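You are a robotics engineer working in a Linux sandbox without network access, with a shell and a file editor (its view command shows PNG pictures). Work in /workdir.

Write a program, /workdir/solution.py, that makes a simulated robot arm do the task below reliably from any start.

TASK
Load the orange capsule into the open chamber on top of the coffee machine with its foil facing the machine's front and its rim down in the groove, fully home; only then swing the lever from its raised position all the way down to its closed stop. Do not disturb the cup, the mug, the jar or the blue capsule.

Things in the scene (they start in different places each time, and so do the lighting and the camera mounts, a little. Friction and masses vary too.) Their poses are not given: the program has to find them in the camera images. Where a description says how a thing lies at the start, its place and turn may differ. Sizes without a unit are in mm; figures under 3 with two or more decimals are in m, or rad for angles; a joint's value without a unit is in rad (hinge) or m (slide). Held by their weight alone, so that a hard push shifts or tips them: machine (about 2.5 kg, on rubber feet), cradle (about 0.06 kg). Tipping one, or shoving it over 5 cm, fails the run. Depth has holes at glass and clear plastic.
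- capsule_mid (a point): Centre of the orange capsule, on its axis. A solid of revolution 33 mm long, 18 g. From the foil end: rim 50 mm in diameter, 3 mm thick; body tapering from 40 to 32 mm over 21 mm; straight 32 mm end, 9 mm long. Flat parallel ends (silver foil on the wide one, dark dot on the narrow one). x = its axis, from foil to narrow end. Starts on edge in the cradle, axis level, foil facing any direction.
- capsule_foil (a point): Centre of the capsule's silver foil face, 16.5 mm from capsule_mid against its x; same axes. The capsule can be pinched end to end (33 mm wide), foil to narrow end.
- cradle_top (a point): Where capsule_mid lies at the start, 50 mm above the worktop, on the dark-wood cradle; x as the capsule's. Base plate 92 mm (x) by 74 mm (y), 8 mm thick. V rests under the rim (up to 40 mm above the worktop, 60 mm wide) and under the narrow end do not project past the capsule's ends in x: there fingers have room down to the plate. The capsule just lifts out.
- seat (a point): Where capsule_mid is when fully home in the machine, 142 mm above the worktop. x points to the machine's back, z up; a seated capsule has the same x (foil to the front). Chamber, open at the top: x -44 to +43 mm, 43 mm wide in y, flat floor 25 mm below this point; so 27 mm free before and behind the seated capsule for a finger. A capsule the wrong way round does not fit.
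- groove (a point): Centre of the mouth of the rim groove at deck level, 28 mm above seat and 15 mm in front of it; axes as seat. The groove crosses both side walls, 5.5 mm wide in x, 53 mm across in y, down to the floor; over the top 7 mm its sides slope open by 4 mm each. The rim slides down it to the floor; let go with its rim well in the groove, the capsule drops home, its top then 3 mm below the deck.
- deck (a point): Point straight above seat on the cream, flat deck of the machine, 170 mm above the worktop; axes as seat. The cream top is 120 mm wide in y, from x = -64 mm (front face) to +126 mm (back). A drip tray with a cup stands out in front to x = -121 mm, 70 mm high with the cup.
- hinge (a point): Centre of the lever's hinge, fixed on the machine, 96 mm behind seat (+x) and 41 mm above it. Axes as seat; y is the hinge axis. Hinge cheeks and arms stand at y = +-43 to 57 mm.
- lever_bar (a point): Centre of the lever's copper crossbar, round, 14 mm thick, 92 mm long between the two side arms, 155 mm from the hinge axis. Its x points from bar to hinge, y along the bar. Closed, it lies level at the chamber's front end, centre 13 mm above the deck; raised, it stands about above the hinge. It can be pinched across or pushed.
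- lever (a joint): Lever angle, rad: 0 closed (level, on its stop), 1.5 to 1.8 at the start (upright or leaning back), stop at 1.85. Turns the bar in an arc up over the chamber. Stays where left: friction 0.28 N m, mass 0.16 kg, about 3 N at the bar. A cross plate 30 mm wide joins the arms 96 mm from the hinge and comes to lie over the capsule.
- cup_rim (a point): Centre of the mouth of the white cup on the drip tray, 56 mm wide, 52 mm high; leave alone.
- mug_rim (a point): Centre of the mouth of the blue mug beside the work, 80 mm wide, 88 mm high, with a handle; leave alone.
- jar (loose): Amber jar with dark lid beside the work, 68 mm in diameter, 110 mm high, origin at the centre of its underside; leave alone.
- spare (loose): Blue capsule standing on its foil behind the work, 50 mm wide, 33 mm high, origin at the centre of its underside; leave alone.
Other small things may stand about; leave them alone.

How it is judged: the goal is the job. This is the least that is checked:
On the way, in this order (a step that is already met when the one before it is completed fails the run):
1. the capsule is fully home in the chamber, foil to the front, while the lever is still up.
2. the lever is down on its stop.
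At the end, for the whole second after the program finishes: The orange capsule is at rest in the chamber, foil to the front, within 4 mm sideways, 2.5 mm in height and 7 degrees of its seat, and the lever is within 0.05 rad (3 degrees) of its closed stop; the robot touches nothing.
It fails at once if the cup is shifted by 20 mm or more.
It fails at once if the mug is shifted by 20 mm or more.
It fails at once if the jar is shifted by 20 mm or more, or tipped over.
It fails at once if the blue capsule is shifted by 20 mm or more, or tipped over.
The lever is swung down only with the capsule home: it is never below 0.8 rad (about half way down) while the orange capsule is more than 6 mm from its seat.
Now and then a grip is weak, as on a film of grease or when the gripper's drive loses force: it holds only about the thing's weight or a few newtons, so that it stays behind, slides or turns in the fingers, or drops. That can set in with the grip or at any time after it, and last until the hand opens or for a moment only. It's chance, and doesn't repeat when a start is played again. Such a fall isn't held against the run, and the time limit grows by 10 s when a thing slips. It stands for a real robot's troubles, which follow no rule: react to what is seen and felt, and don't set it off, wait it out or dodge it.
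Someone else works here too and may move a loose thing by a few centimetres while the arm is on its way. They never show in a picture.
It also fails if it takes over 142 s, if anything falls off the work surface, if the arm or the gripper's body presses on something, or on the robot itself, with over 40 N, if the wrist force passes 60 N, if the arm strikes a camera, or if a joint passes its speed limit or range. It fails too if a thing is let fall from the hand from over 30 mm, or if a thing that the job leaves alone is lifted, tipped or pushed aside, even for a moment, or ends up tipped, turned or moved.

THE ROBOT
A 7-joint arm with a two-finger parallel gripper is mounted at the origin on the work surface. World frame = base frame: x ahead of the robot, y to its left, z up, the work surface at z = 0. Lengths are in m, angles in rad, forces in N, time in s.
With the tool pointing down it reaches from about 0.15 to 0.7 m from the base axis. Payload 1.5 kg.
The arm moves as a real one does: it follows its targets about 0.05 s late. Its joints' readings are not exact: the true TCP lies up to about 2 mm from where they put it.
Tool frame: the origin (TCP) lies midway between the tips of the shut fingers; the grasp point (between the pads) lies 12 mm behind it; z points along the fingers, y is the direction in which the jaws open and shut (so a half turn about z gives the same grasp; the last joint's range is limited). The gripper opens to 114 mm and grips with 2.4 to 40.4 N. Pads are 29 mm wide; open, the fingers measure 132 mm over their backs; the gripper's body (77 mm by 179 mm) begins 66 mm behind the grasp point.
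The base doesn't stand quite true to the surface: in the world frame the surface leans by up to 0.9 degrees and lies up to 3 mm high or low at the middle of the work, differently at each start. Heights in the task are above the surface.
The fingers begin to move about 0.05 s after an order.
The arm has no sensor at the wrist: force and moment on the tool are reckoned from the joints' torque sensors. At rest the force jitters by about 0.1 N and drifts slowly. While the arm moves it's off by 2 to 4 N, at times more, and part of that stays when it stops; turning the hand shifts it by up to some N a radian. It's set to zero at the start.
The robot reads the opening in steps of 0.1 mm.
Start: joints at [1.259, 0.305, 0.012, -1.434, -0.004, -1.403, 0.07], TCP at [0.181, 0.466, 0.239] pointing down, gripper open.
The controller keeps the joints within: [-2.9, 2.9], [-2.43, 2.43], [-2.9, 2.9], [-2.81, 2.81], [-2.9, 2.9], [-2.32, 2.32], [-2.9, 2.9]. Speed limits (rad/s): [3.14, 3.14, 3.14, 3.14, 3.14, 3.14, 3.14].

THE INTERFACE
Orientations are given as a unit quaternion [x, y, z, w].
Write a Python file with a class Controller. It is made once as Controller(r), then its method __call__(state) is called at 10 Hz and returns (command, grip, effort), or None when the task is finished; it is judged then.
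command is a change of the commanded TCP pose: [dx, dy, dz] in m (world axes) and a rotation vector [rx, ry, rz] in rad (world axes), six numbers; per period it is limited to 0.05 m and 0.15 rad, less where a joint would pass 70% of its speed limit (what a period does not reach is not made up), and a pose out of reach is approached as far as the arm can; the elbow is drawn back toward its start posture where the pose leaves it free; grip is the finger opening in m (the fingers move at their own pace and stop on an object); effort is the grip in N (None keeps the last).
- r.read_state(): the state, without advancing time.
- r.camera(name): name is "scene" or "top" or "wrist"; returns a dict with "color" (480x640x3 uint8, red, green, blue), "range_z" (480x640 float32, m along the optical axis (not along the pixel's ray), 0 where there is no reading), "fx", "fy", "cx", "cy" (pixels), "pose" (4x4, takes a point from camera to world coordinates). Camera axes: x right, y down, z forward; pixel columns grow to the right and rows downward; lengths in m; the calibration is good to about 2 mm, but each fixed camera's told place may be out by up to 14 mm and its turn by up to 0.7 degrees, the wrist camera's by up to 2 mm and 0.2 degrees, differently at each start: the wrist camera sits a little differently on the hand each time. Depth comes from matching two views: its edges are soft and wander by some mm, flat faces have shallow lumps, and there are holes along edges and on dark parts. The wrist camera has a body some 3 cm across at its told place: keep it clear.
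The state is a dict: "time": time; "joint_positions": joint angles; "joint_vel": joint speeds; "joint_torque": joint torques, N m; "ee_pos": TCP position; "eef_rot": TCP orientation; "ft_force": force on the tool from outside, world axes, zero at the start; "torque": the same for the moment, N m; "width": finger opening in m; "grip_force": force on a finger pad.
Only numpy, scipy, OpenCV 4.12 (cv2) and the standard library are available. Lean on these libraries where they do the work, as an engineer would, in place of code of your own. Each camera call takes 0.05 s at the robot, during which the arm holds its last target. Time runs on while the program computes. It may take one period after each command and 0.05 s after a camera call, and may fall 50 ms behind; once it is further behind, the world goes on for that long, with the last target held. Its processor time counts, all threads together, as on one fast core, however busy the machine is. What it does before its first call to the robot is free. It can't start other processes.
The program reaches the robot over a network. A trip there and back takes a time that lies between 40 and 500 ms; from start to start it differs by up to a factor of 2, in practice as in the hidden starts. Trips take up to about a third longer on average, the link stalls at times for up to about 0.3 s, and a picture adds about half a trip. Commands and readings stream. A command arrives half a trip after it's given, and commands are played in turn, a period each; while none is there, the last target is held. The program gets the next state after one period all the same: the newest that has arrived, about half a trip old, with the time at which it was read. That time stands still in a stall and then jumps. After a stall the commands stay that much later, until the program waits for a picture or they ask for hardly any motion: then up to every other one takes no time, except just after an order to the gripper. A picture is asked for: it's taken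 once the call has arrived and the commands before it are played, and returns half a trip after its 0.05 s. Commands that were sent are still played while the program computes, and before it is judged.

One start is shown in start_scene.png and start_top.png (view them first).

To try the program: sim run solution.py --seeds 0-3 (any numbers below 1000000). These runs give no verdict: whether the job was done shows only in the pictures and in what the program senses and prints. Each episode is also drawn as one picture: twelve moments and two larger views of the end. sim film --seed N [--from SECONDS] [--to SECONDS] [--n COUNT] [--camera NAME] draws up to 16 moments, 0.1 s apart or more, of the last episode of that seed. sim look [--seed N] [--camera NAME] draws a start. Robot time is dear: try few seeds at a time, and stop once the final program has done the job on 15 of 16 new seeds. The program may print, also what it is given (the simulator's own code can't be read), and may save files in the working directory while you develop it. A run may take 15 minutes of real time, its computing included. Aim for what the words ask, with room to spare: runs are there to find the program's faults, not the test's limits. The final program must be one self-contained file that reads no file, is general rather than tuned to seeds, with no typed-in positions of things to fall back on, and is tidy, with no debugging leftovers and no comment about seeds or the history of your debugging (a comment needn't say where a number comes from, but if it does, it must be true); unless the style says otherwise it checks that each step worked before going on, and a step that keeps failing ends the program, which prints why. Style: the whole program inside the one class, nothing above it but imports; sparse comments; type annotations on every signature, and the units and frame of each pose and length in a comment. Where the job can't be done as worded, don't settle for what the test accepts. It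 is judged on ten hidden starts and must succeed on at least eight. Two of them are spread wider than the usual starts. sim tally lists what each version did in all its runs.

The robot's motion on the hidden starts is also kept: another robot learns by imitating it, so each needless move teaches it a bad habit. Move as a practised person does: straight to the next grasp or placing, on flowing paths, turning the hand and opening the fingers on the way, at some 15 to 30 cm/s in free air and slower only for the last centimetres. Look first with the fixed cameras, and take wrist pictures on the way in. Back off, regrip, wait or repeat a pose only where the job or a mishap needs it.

View /workdir/start_scene.png

View /workdir/start_top.png

```bash
cd /workdir; ls -la; sim --help; sim run --help; sim look --help; sim film --help; nproc; python3 -V
```

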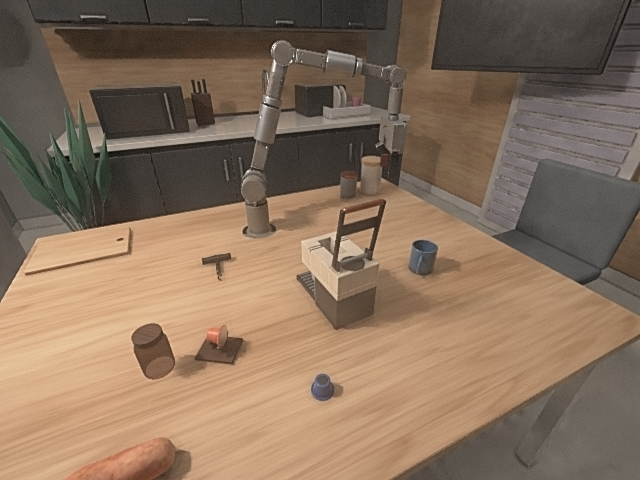

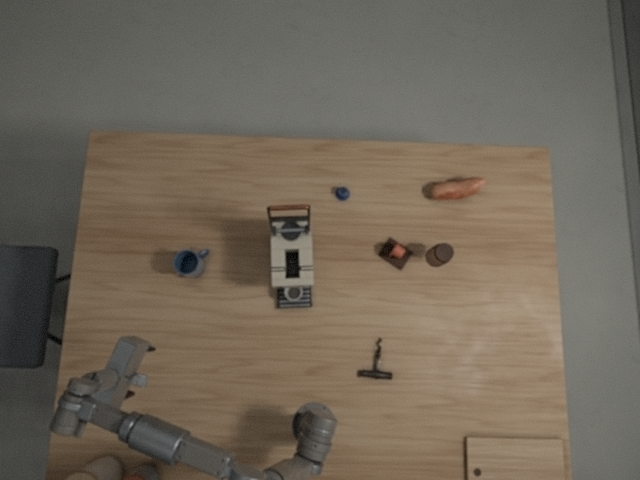

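```text
total 804
drwxr-xr-x  3 agent agent   4096 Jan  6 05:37 .
drwxr-xr-x 23 root  root    4096 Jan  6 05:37 ..
drwxr-xr-x  2 agent agent   4096 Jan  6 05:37 pics
-rw-r--r--  1 agent agent 434637 Jan  1  1970 start_scene.png
-rw-r--r--  1 agent agent 371462 Jan  1  1970 start_top.png
usage: sim [-h] {run,look,film,tally} ...

positional arguments:
  {run,look,film,tally}

options:
  -h, --help            show this help message and exit
usage: sim run [-h] [--seeds SEEDS] [--film] program

positional arguments:
  program

options:
  -h, --help     show this help message and exit
  --seeds SEEDS
  --film
usage: sim look [-h] [--seed SEED] [--camera CAMERA]

options:
  -h, --help       show this help message and exit
  --seed SEED
  --camera CAMERA
usage: sim film [-h] [--seed SEED] [--from START] [--to STOP] [--n N]
                [--camera CAMERA]

options:
  -h, --help       show this help message and exit
  --seed SEED
  --from START
  --to STOP
  --n N
  --camera CAMERA
4
Python 3.13.15
```

```bash
cd /workdir; mkdir -p dev data; cat > dev/cap.py <<'E'
import numpy as np, pickle, time, os
class Controller:
    def __init__(s, r):
        s.r=r
    def __call__(s, st):
        d={'st':st}
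        for n in ('scene','top','wrist'):
            d[n]=s.r.camera(n); print(n, s.r.read_state()['time'])
        k=int(abs(d['top']['pose'][0,3])*1e7)%100000
        pickle.dump(d,open(f'/workdir/data/s_{k}.pkl','wb'))
        print(k, st)
        for n in ('scene','top','wrist'):
            print(n,{a:b for a,b in d[n].items() if a not in('color','range_z')})
        return None
E
time sim run dev/cap.py --seeds 0-7 | cut -c1-400 | head -150; ls data pics
```

```text
seed 0: ran (3.15 s)
  peaks (forces smoothed over 0.04 s; joint_speed as a share of its limit): {'wrist_N': 0.03, 'joint_speed': 0.0}
  printed:
    scene 0.425
    top 1.0083
    wrist 1.6667
    72355 {'time': 0.0, 'joint_positions': array([ 1.26072224e+00,  3.04906268e-01,  1.46150766e-02, -1.43392326e+00,
            1.20686098e-03, -1.39996623e+00,  6.90485293e-02]), 'joint_vel': array([-0.00125949, -0.00109004, -0.0010451 ,  0.00045149,  0.00143691,
            0.00221077, -0.00233109]), 'joint_torque': array([-1.37207573e-01, -2.01780365e+01, -5.72740655e-01,  1.05491486e+01,
           -4.32080485e-01, -1.53713799e-02,  2.48917679e-02]), 'ee_pos': array([0.17744065, 0.46843769, 0.23824115]), 'eef_rot': array([ 8.23802612e-01,  5.66868136e-01, -6.29341642e-04, -3.06226703e-03]), 'ft_force': array([0., 0., 0.]), 'torque': array([-0.00402182, -0.00260146, -0.00604945]), 'grip_force': 0.0, 'width': 0.11424}
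    scene {'fx': 319.4017969311244, 'fy': 319.4017969311244, 'cx': 316.5402407727341, 'cy': 242.3402616006645, 'pose': array([[ 0.43242933,  0.51231599, -0.74198194,  1.1116058 ],
           [ 0.90155234, -0.23249873,  0.36489412, -0.26602762],
           [ 0.01443123, -0.82672648, -0.56241895,  0.65625793],
           [ 0.        ,  0.        ,  0.        ,  1.        ]])}
    top {'fx': 456.4175680558332, 'fy': 456.4175680558332, 'cx': 318.7185616641883, 'cy': 243.29969687254982, 'pose': array([[-0.01297927, -0.98190948,  0.18890558,  0.29723558],
           [-0.99988657,  0.01418892,  0.00505244,  0.00375517],
           [-0.0076414 , -0.18881857, -0.98198226,  1.46491242],
           [ 0.        ,  0.        ,  0.        ,  1.        ]])}
    wrist {'fx': 419.6707080727721, 'fy': 419.6707080727721, 'cx': 317.8336529272355, 'cy': 242.56600497153067, 'pose': array([[ 0.93391263, -0.34058467, -0.10867056,  0.19444536],
           [-0.35745918, -0.89428361, -0.26922066,  0.55067618],
           [-0.00548987,  0.29027386, -0.95692787,  0.40252361],
           [ 0.        ,  0.        ,  0.        ,  1.        ]])}
seed 1: ran (2.98 s)
  peaks (forces smoothed over 0.04 s; joint_speed as a share of its limit): {'wrist_N': 0.21, 'joint_speed': 0.0}
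  printed:
    scene 0.3833
    top 0.9
    wrist 1.5083
    78242 {'time': 0.0, 'joint_positions': array([ 1.26098010e+00,  3.04919266e-01,  1.45855529e-02, -1.43875135e+00,
            1.13338644e-03, -1.40005216e+00,  6.98276430e-02]), 'joint_vel': array([-3.42867780e-03,  1.26057235e-05, -2.84769183e-03,  1.27054310e-03,
           -1.73328089e-02, -1.89005419e-03, -5.51387302e-03]), 'joint_torque': array([-3.14858190e-01, -1.99163486e+01, -6.88937601e-01,  8.33038768e+00,
           -3.47798026e-01,  8.05938046e-03,  2.01581478e-02]), 'ee_pos': array([0.17680084, 0.46668107, 0.23646834]), 'eef_rot': array([ 0.82395296,  0.56665056, -0.00253286, -0.00149566]), 'ft_force': array([0., 0., 0.]), 'torque': array([ 0.00596966, -0.0136583 ,  0.00404095]), 'grip_force': 0.0, 'width': 0.11424}
    scene {'fx': 319.4017969311244, 'fy': 319.4017969311244, 'cx': 316.5402407727341, 'cy': 242.3402616006645, 'pose': array([[ 0.46180861,  0.46544442, -0.75504589,  1.12520753],
           [ 0.88696338, -0.23718283,  0.39628306, -0.2791181 ],
           [ 0.00536382, -0.85270499, -0.52236523,  0.60283726],
           [ 0.        ,  0.        ,  0.        ,  1.        ]])}
    top {'fx': 456.4175680558332, 'fy': 456.4175680558332, 'cx': 318.7185616641883, 'cy': 243.29969687254982, 'pose': array([[-0.03946238, -0.98198431,  0.18479593,  0.2878242 ],
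           [-0.99913546,  0.04119903,  0.00556579,  0.03079372],
           [-0.01307893, -0.18441653, -0.98276115,  1.4799675 ],
           [ 0.        ,  0.        ,  0.        ,  1.        ]])}
    wrist {'fx': 419.6707080727721, 'fy': 419.6707080727721, 'cx': 317.8336529272355, 'cy': 242.56600497153067, 'pose': array([[ 0.93369632, -0.34071088, -0.11012394,  0.19410126],
           [-0.35803079, -0.89266044, -0.27380887,  0.54965916],
           [-0.00501363,  0.2950821 , -0.95545875,  0.40027556],
           [ 0.        ,  0.        ,  0.        ,  1.        ]])}
seed 2: ran (2.76 s)
  peaks (forces smoothed over 0.04 s; joint_speed as a share of its limit): {'wrist_N': 0.06, 'joint_speed': 0.0}
  printed:
    scene 0.325
    top 0.8
    wrist 1.3083
    39640 {'time': 0.0, 'joint_positions': array([ 1.25932735e+00,  3.04908450e-01,  1.46505673e-02, -1.43392193e+00,
            1.35366084e-03, -1.40108016e+00,  6.85796761e-02]), 'joint_vel': array([ 8.77494211e-04,  2.78743599e-05,  6.77925813e-04, -3.59348544e-04,
           -1.21574657e-04,  1.28994227e-04, -6.62117791e-04]), 'joint_torque': array([-9.70912480e-02, -2.02296523e+01, -6.05791639e-01,  1.05330731e+01,
           -4.60943772e-01, -2.48239253e-01, -3.52470469e-03]), 'ee_pos': array([0.17793041, 0.46787075, 0.23823409]), 'eef_rot': array([ 0.82406186,  0.56649193, -0.00111141, -0.00277723]), 'ft_force': array([0., 0., 0.]), 'torque': array([ 0.00150344,  0.00784353, -0.00427188]), 'grip_force': 0.0, 'width': 0.11424}
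    scene {'fx': 319.4017969311244, 'fy': 319.4017969311244, 'cx': 316.5402407727341, 'cy': 242.3402616006645, 'pose': array([[ 0.41497563,  0.50876092, -0.75429275,  1.1264986 ],
           [ 0.90982605, -0.23517242,  0.34192176, -0.25452337],
           [-0.00343242, -0.82816439, -0.56047476,  0.63208739],
           [ 0.        ,  0.        ,  0.        ,  1.        ]])}
    top {'fx': 456.4175680558332, 'fy': 456.4175680558332, 'cx': 318.7185616641883, 'cy': 243.29969687254982, 'pose': array([[ 0.01301207, -0.97986769,  0.19922346,  0.28396407],
           [-0.99983254, -0.01531413, -0.01001858,  0.02719364],
           [ 0.01286782, -0.19905974, -0.97990287,  1.49012859],
           [ 0.        ,  0.        ,  0.        ,  1.        ]])}
    wrist {'fx': 419.6707080727721, 'fy': 419.6707080727721, 'cx': 317.8336529272355, 'cy': 242.56600497153067, 'pose': array([[ 0.93359307, -0.34125768, -0.1093031 ,  0.19509535],
           [-0.35829284, -0.89367519, -0.27013125,  0.55025248],
           [-0.00549711,  0.29135518, -0.95659915,  0.40242949],
           [ 0.        ,  0.        ,  0.        ,  1.        ]])}
seed 3: ran (3.31 s)
  peaks (forces smoothed over 0.04 s; joint_speed as a share of its limit): {'wrist_N': 0.41, 'joint_speed': 0.01}
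  printed:
    scene 0.4583
    top 1.15
    wrist 1.8167
    78472 {'time': 0.0, 'joint_positions': array([ 1.25660431e+00,  3.09492979e-01,  1.45247774e-02, -1.43400299e+00,
            1.04152826e-03, -1.40116829e+00,  6.78355508e-02]), 'joint_vel': array([-0.0146392 ,  0.00222285,  0.00084659,  0.00369352,  0.00235044,
            0.0012911 , -0.00384208]), 'joint_torque': array([  0.32990531, -15.54651891,  -0.40701291,  10.4301964 ,
            -0.3139217 ,  -0.24852429,   0.03047432]), 'ee_pos': array([0.17938295, 0.4674261 , 0.23592577]), 'eef_rot': array([ 0.82464414,  0.56564327, -0.00288312, -0.0011941 ]), 'ft_force': array([0., 0., 0.]), 'torque': array([-0.00397307, -0.00552328, -0.00844606]), 'grip_force': 0.0, 'width': 0.11424}
    scene {'fx': 319.4017969311244, 'fy': 319.4017969311244, 'cx': 316.5402407727341, 'cy': 242.3402616006645, 'pose': array([[ 0.42606047,  0.52126028, -0.73943235,  1.12049918],
           [ 0.90468971, -0.24277074,  0.35014126, -0.26432453],
           [ 0.0030022 , -0.81813818, -0.57501382,  0.6411298 ],
           [ 0.        ,  0.        ,  0.        ,  1.        ]])}
    top {'fx': 456.4175680558332, 'fy': 456.4175680558332, 'cx': 318.7185616641883, 'cy': 243.29969687254982, 'pose': array([[ 0.02344865, -0.98324847,  0.18075565,  0.27784725],
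           [-0.99971521, -0.02225995,  0.0086023 ,  0.01998359],
           [-0.00443458, -0.18090588, -0.98349041,  1.48455257],
           [ 0.        ,  0.        ,  0.        ,  1.        ]])}
    wrist {'fx': 419.6707080727721, 'fy': 419.6707080727721, 'cx': 317.8336529272355, 'cy': 242.56600497153067, 'pose': array([[ 0.93278155, -0.34295596, -0.11090442,  0.19700845],
           [-0.36040983, -0.89157342, -0.2742291 ,  0.55053111],
           [-0.00483092,  0.29576689, -0.95524793,  0.39973065],
           [ 0.        ,  0.        ,  0.        ,  1.        ]])}
seed 4: ran (3.27 s)
  peaks (forces smoothed over 0.04 s; joint_speed as a share of its limit): {'wrist_N': 0.19, 'joint_speed': 0.0}
  printed:
    scene 0.4417
    top 1.0833
    wrist 1.775
    51906 {'time': 0.0, 'joint_positions': array([ 1.26077427e+00,  3.04909728e-01,  1.45078860e-02, -1.43874124e+00,
           -4.86784627e-04, -1.40008761e+00,  6.95271167e-02]), 'joint_vel': array([ 0.00126196, -0.00138665,  0.00111183, -0.00153847, -0.00202315,
            0.00106597,  0.00562244]), 'joint_torque': array([-2.16680345e-01, -1.98826150e+01, -5.73752285e-01,  8.31275511e+00,
           -3.82216533e-01, -1.72808922e-01, -9.03651679e-03]), 'ee_pos': array([0.17741781, 0.46648065, 0.23653176]), 'eef_rot': array([ 0.82387019,  0.56677424, -0.00203425, -0.0008578 ]), 'ft_force': array([0., 0., 0.]), 'torque': array([ 0.01568785, -0.01126767,  0.01684695]), 'grip_force': 0.0, 'width': 0.11424}
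    scene {'fx': 319.4017969311244, 'fy': 319.4017969311244, 'cx': 316.5402407727341, 'cy': 242.3402616006645, 'pose': array([[ 0.42057126,  0.47311348, -0.774134  ,  1.13237849],
           [ 0.90709035, -0.23575314,  0.34872275, -0.23721125],
           [-0.01751908, -0.84887225, -0.52830767,  0.64068975],
           [ 0.        ,  0.        ,  0.        ,  1.        ]])}
    top {'fx': 456.4175680558332, 'fy': 456.4175680558332, 'cx': 318.7185616641883, 'cy': 243.29969687254982, 'pose': array([[ 0.0800292 , -0.97874561,  0.1888183 ,  0.28519061],
           [-0.99678433, -0.0793473 ,  0.01118022,  0.0192289 ],
           [ 0.00403963, -0.18910587, -0.9819484 ,  1.48209844],
           [ 0.        ,  0.        ,  0.        ,  1.        ]])}
    wrist {'fx': 419.6707080727721, 'fy': 419.6707080727721, 'cx': 317.8336529272355, 'cy': 242.56600497153067, 'pose': array([[ 0.93388611, -0.34067423, -0.10861768,  0.19431005],
           [-0.35755331, -0.89270122, -0.27429939,  0.54958476],
           [-0.0035164 ,  0.295001  , -0.95549047,  0.40032512],
           [ 0.        ,  0.        ,  0.        ,  1.        ]])}
seed 5: ran (3.0 s)
  peaks (forces smoothed over 0.04 s; joint_speed as a share of its limit): {'wrist_N': 0.08, 'joint_speed': 0.0}
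  printed:
    scene 0.3667
    top 0.9417
    wrist 1.5333
    39669 {'time': 0.0, 'joint_positions': array([ 1.26034035e+00,  3.04907693e-01,  1.45220464e-02, -1.43392995e+00,
            1.21533019e-03, -1.39992990e+00,  6.88486824e-02]), 'joint_vel': array([ 2.10075413e-03, -1.47558198e-03,  3.19738172e-04,  6.89183400e-04,
           -1.43645957e-03, -1.51354969e-03, -6.91000118e-05]), 'joint_torque': array([ -0.13908926, -20.29671912,  -0.66412813,  10.50313654,
            -0.44758101,  -0.02797179,   0.03387855]), 'ee_pos': array([0.17765865, 0.468359  , 0.23824008]), 'eef_rot': array([ 8.23879778e-01,  5.66755990e-01, -6.11333509e-04, -3.06347978e-03]), 'ft_force': array([0., 0., 0.]), 'torque': array([-0.0013258 ,  0.00354876,  0.00568869]), 'grip_force': 0.0, 'width': 0.11424}
    scene {'fx': 319.4017969311244, 'fy': 319.4017969311244, 'cx': 316.5402407727341, 'cy': 242.3402616006645, 'pose': array([[ 0.43464243,  0.50182285, -0.74783674,  1.12175298],
           [ 0.90026904, -0.21948095,  0.37595714, -0.27588529],
           [ 0.02452796, -0.83666119, -0.54717131,  0.63382622],
           [ 0.        ,  0.        ,  0.        ,  1.        ]])}
    top {'fx': 456.4175680558332, 'fy': 456.4175680558332, 'cx': 318.7185616641883, 'cy': 243.29969687254982, 'pose': array([[-0.02138996, -0.98210729,  0.18710354,  0.28396696],
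           [-0.99977001,  0.02072209, -0.00552489,  0.01990656],
           [ 0.00154886, -0.18717868, -0.98232466,  1.46618647],
           [ 0.        ,  0.        ,  0.        ,  1.        ]])}
    wrist {'fx': 419.6707080727721, 'fy': 419.6707080727721, 'cx': 317.8336529272355, 'cy': 242.56600497153067, 'pose': array([[ 0.93401092, -0.34034773, -0.10856808,  0.19437647],
           [-0.3572026 , -0.89438257, -0.26923245,  0.55069413],
           [-0.00546874,  0.29024685, -0.95693618,  0.40252675],
           [ 0.        ,  0.        ,  0.        ,  1.        ]])}
seed 6: ran (2.73 s)
  peaks (forces smoothed over 0.04 s; joint_speed as a share of its limit): {'wrist_N': 0.27, 'joint_speed': 0.0}
  printed:
    scene 0.3
    top 0.7167
    wrist 1.3
    29844 {'time': 0.0, 'joint_positions': array([ 1.26089189e+00,  3.04911415e-01,  1.44737400e-02, -1.43875447e+00,
           -5.93872553e-04, -1.40283425e+00,  6.69502270e-02]), 'joint_vel': array([ 0.00123392, -0.00118953,  0.00126269,  0.00045927, -0.00065458,
           -0.00813443, -0.00034989]), 'joint_torque': array([-1.86734681e-01, -1.99429908e+01, -7.02804056e-01,  8.30204809e+00,
           -3.87258952e-01, -2.64768382e-01,  4.52935642e-03]), 'ee_pos': array([0.17715237, 0.46564116, 0.23653355]), 'eef_rot': array([ 8.23106535e-01,  5.67878641e-01, -3.07877841e-03,  4.34152662e-05]), 'ft_force': array([0., 0., 0.]), 'torque': array([0.00690177, 0.00251163, 0.00320109]), 'grip_force': 0.0, 'width': 0.11424}
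    scene {'fx': 319.4017969311244, 'fy': 319.4017969311244, 'cx': 316.5402407727341, 'cy': 242.3402616006645, 'pose': array([[ 0.44489691,  0.49415219, -0.74691389,  1.12188089],
           [ 0.89557564, -0.24238676,  0.3730857 , -0.26128457],
           [ 0.00331908, -0.83490256, -0.55038778,  0.64289342],
           [ 0.        ,  0.        ,  0.        ,  1.        ]])}
    top {'fx': 456.4175680558332, 'fy': 456.4175680558332, 'cx': 318.7185616641883, 'cy': 243.29969687254982, 'pose': array([[ 0.01579138, -0.98566101,  0.16799703,  0.32298441],
           [-0.99986142, -0.01645218, -0.00254219,  0.01095482],
           [ 0.00526966, -0.1679336 , -0.98578422,  1.47969558],
           [ 0.        ,  0.        ,  0.        ,  1.        ]])}
data:
s_29844.pkl
s_39607.pkl
s_39640.pkl
s_39669.pkl
s_51906.pkl
s_72355.pkl
s_78242.pkl
s_78472.pkl

pics:

real	0m12.690s
user	0m0.031s
sys	0m0.011s
```

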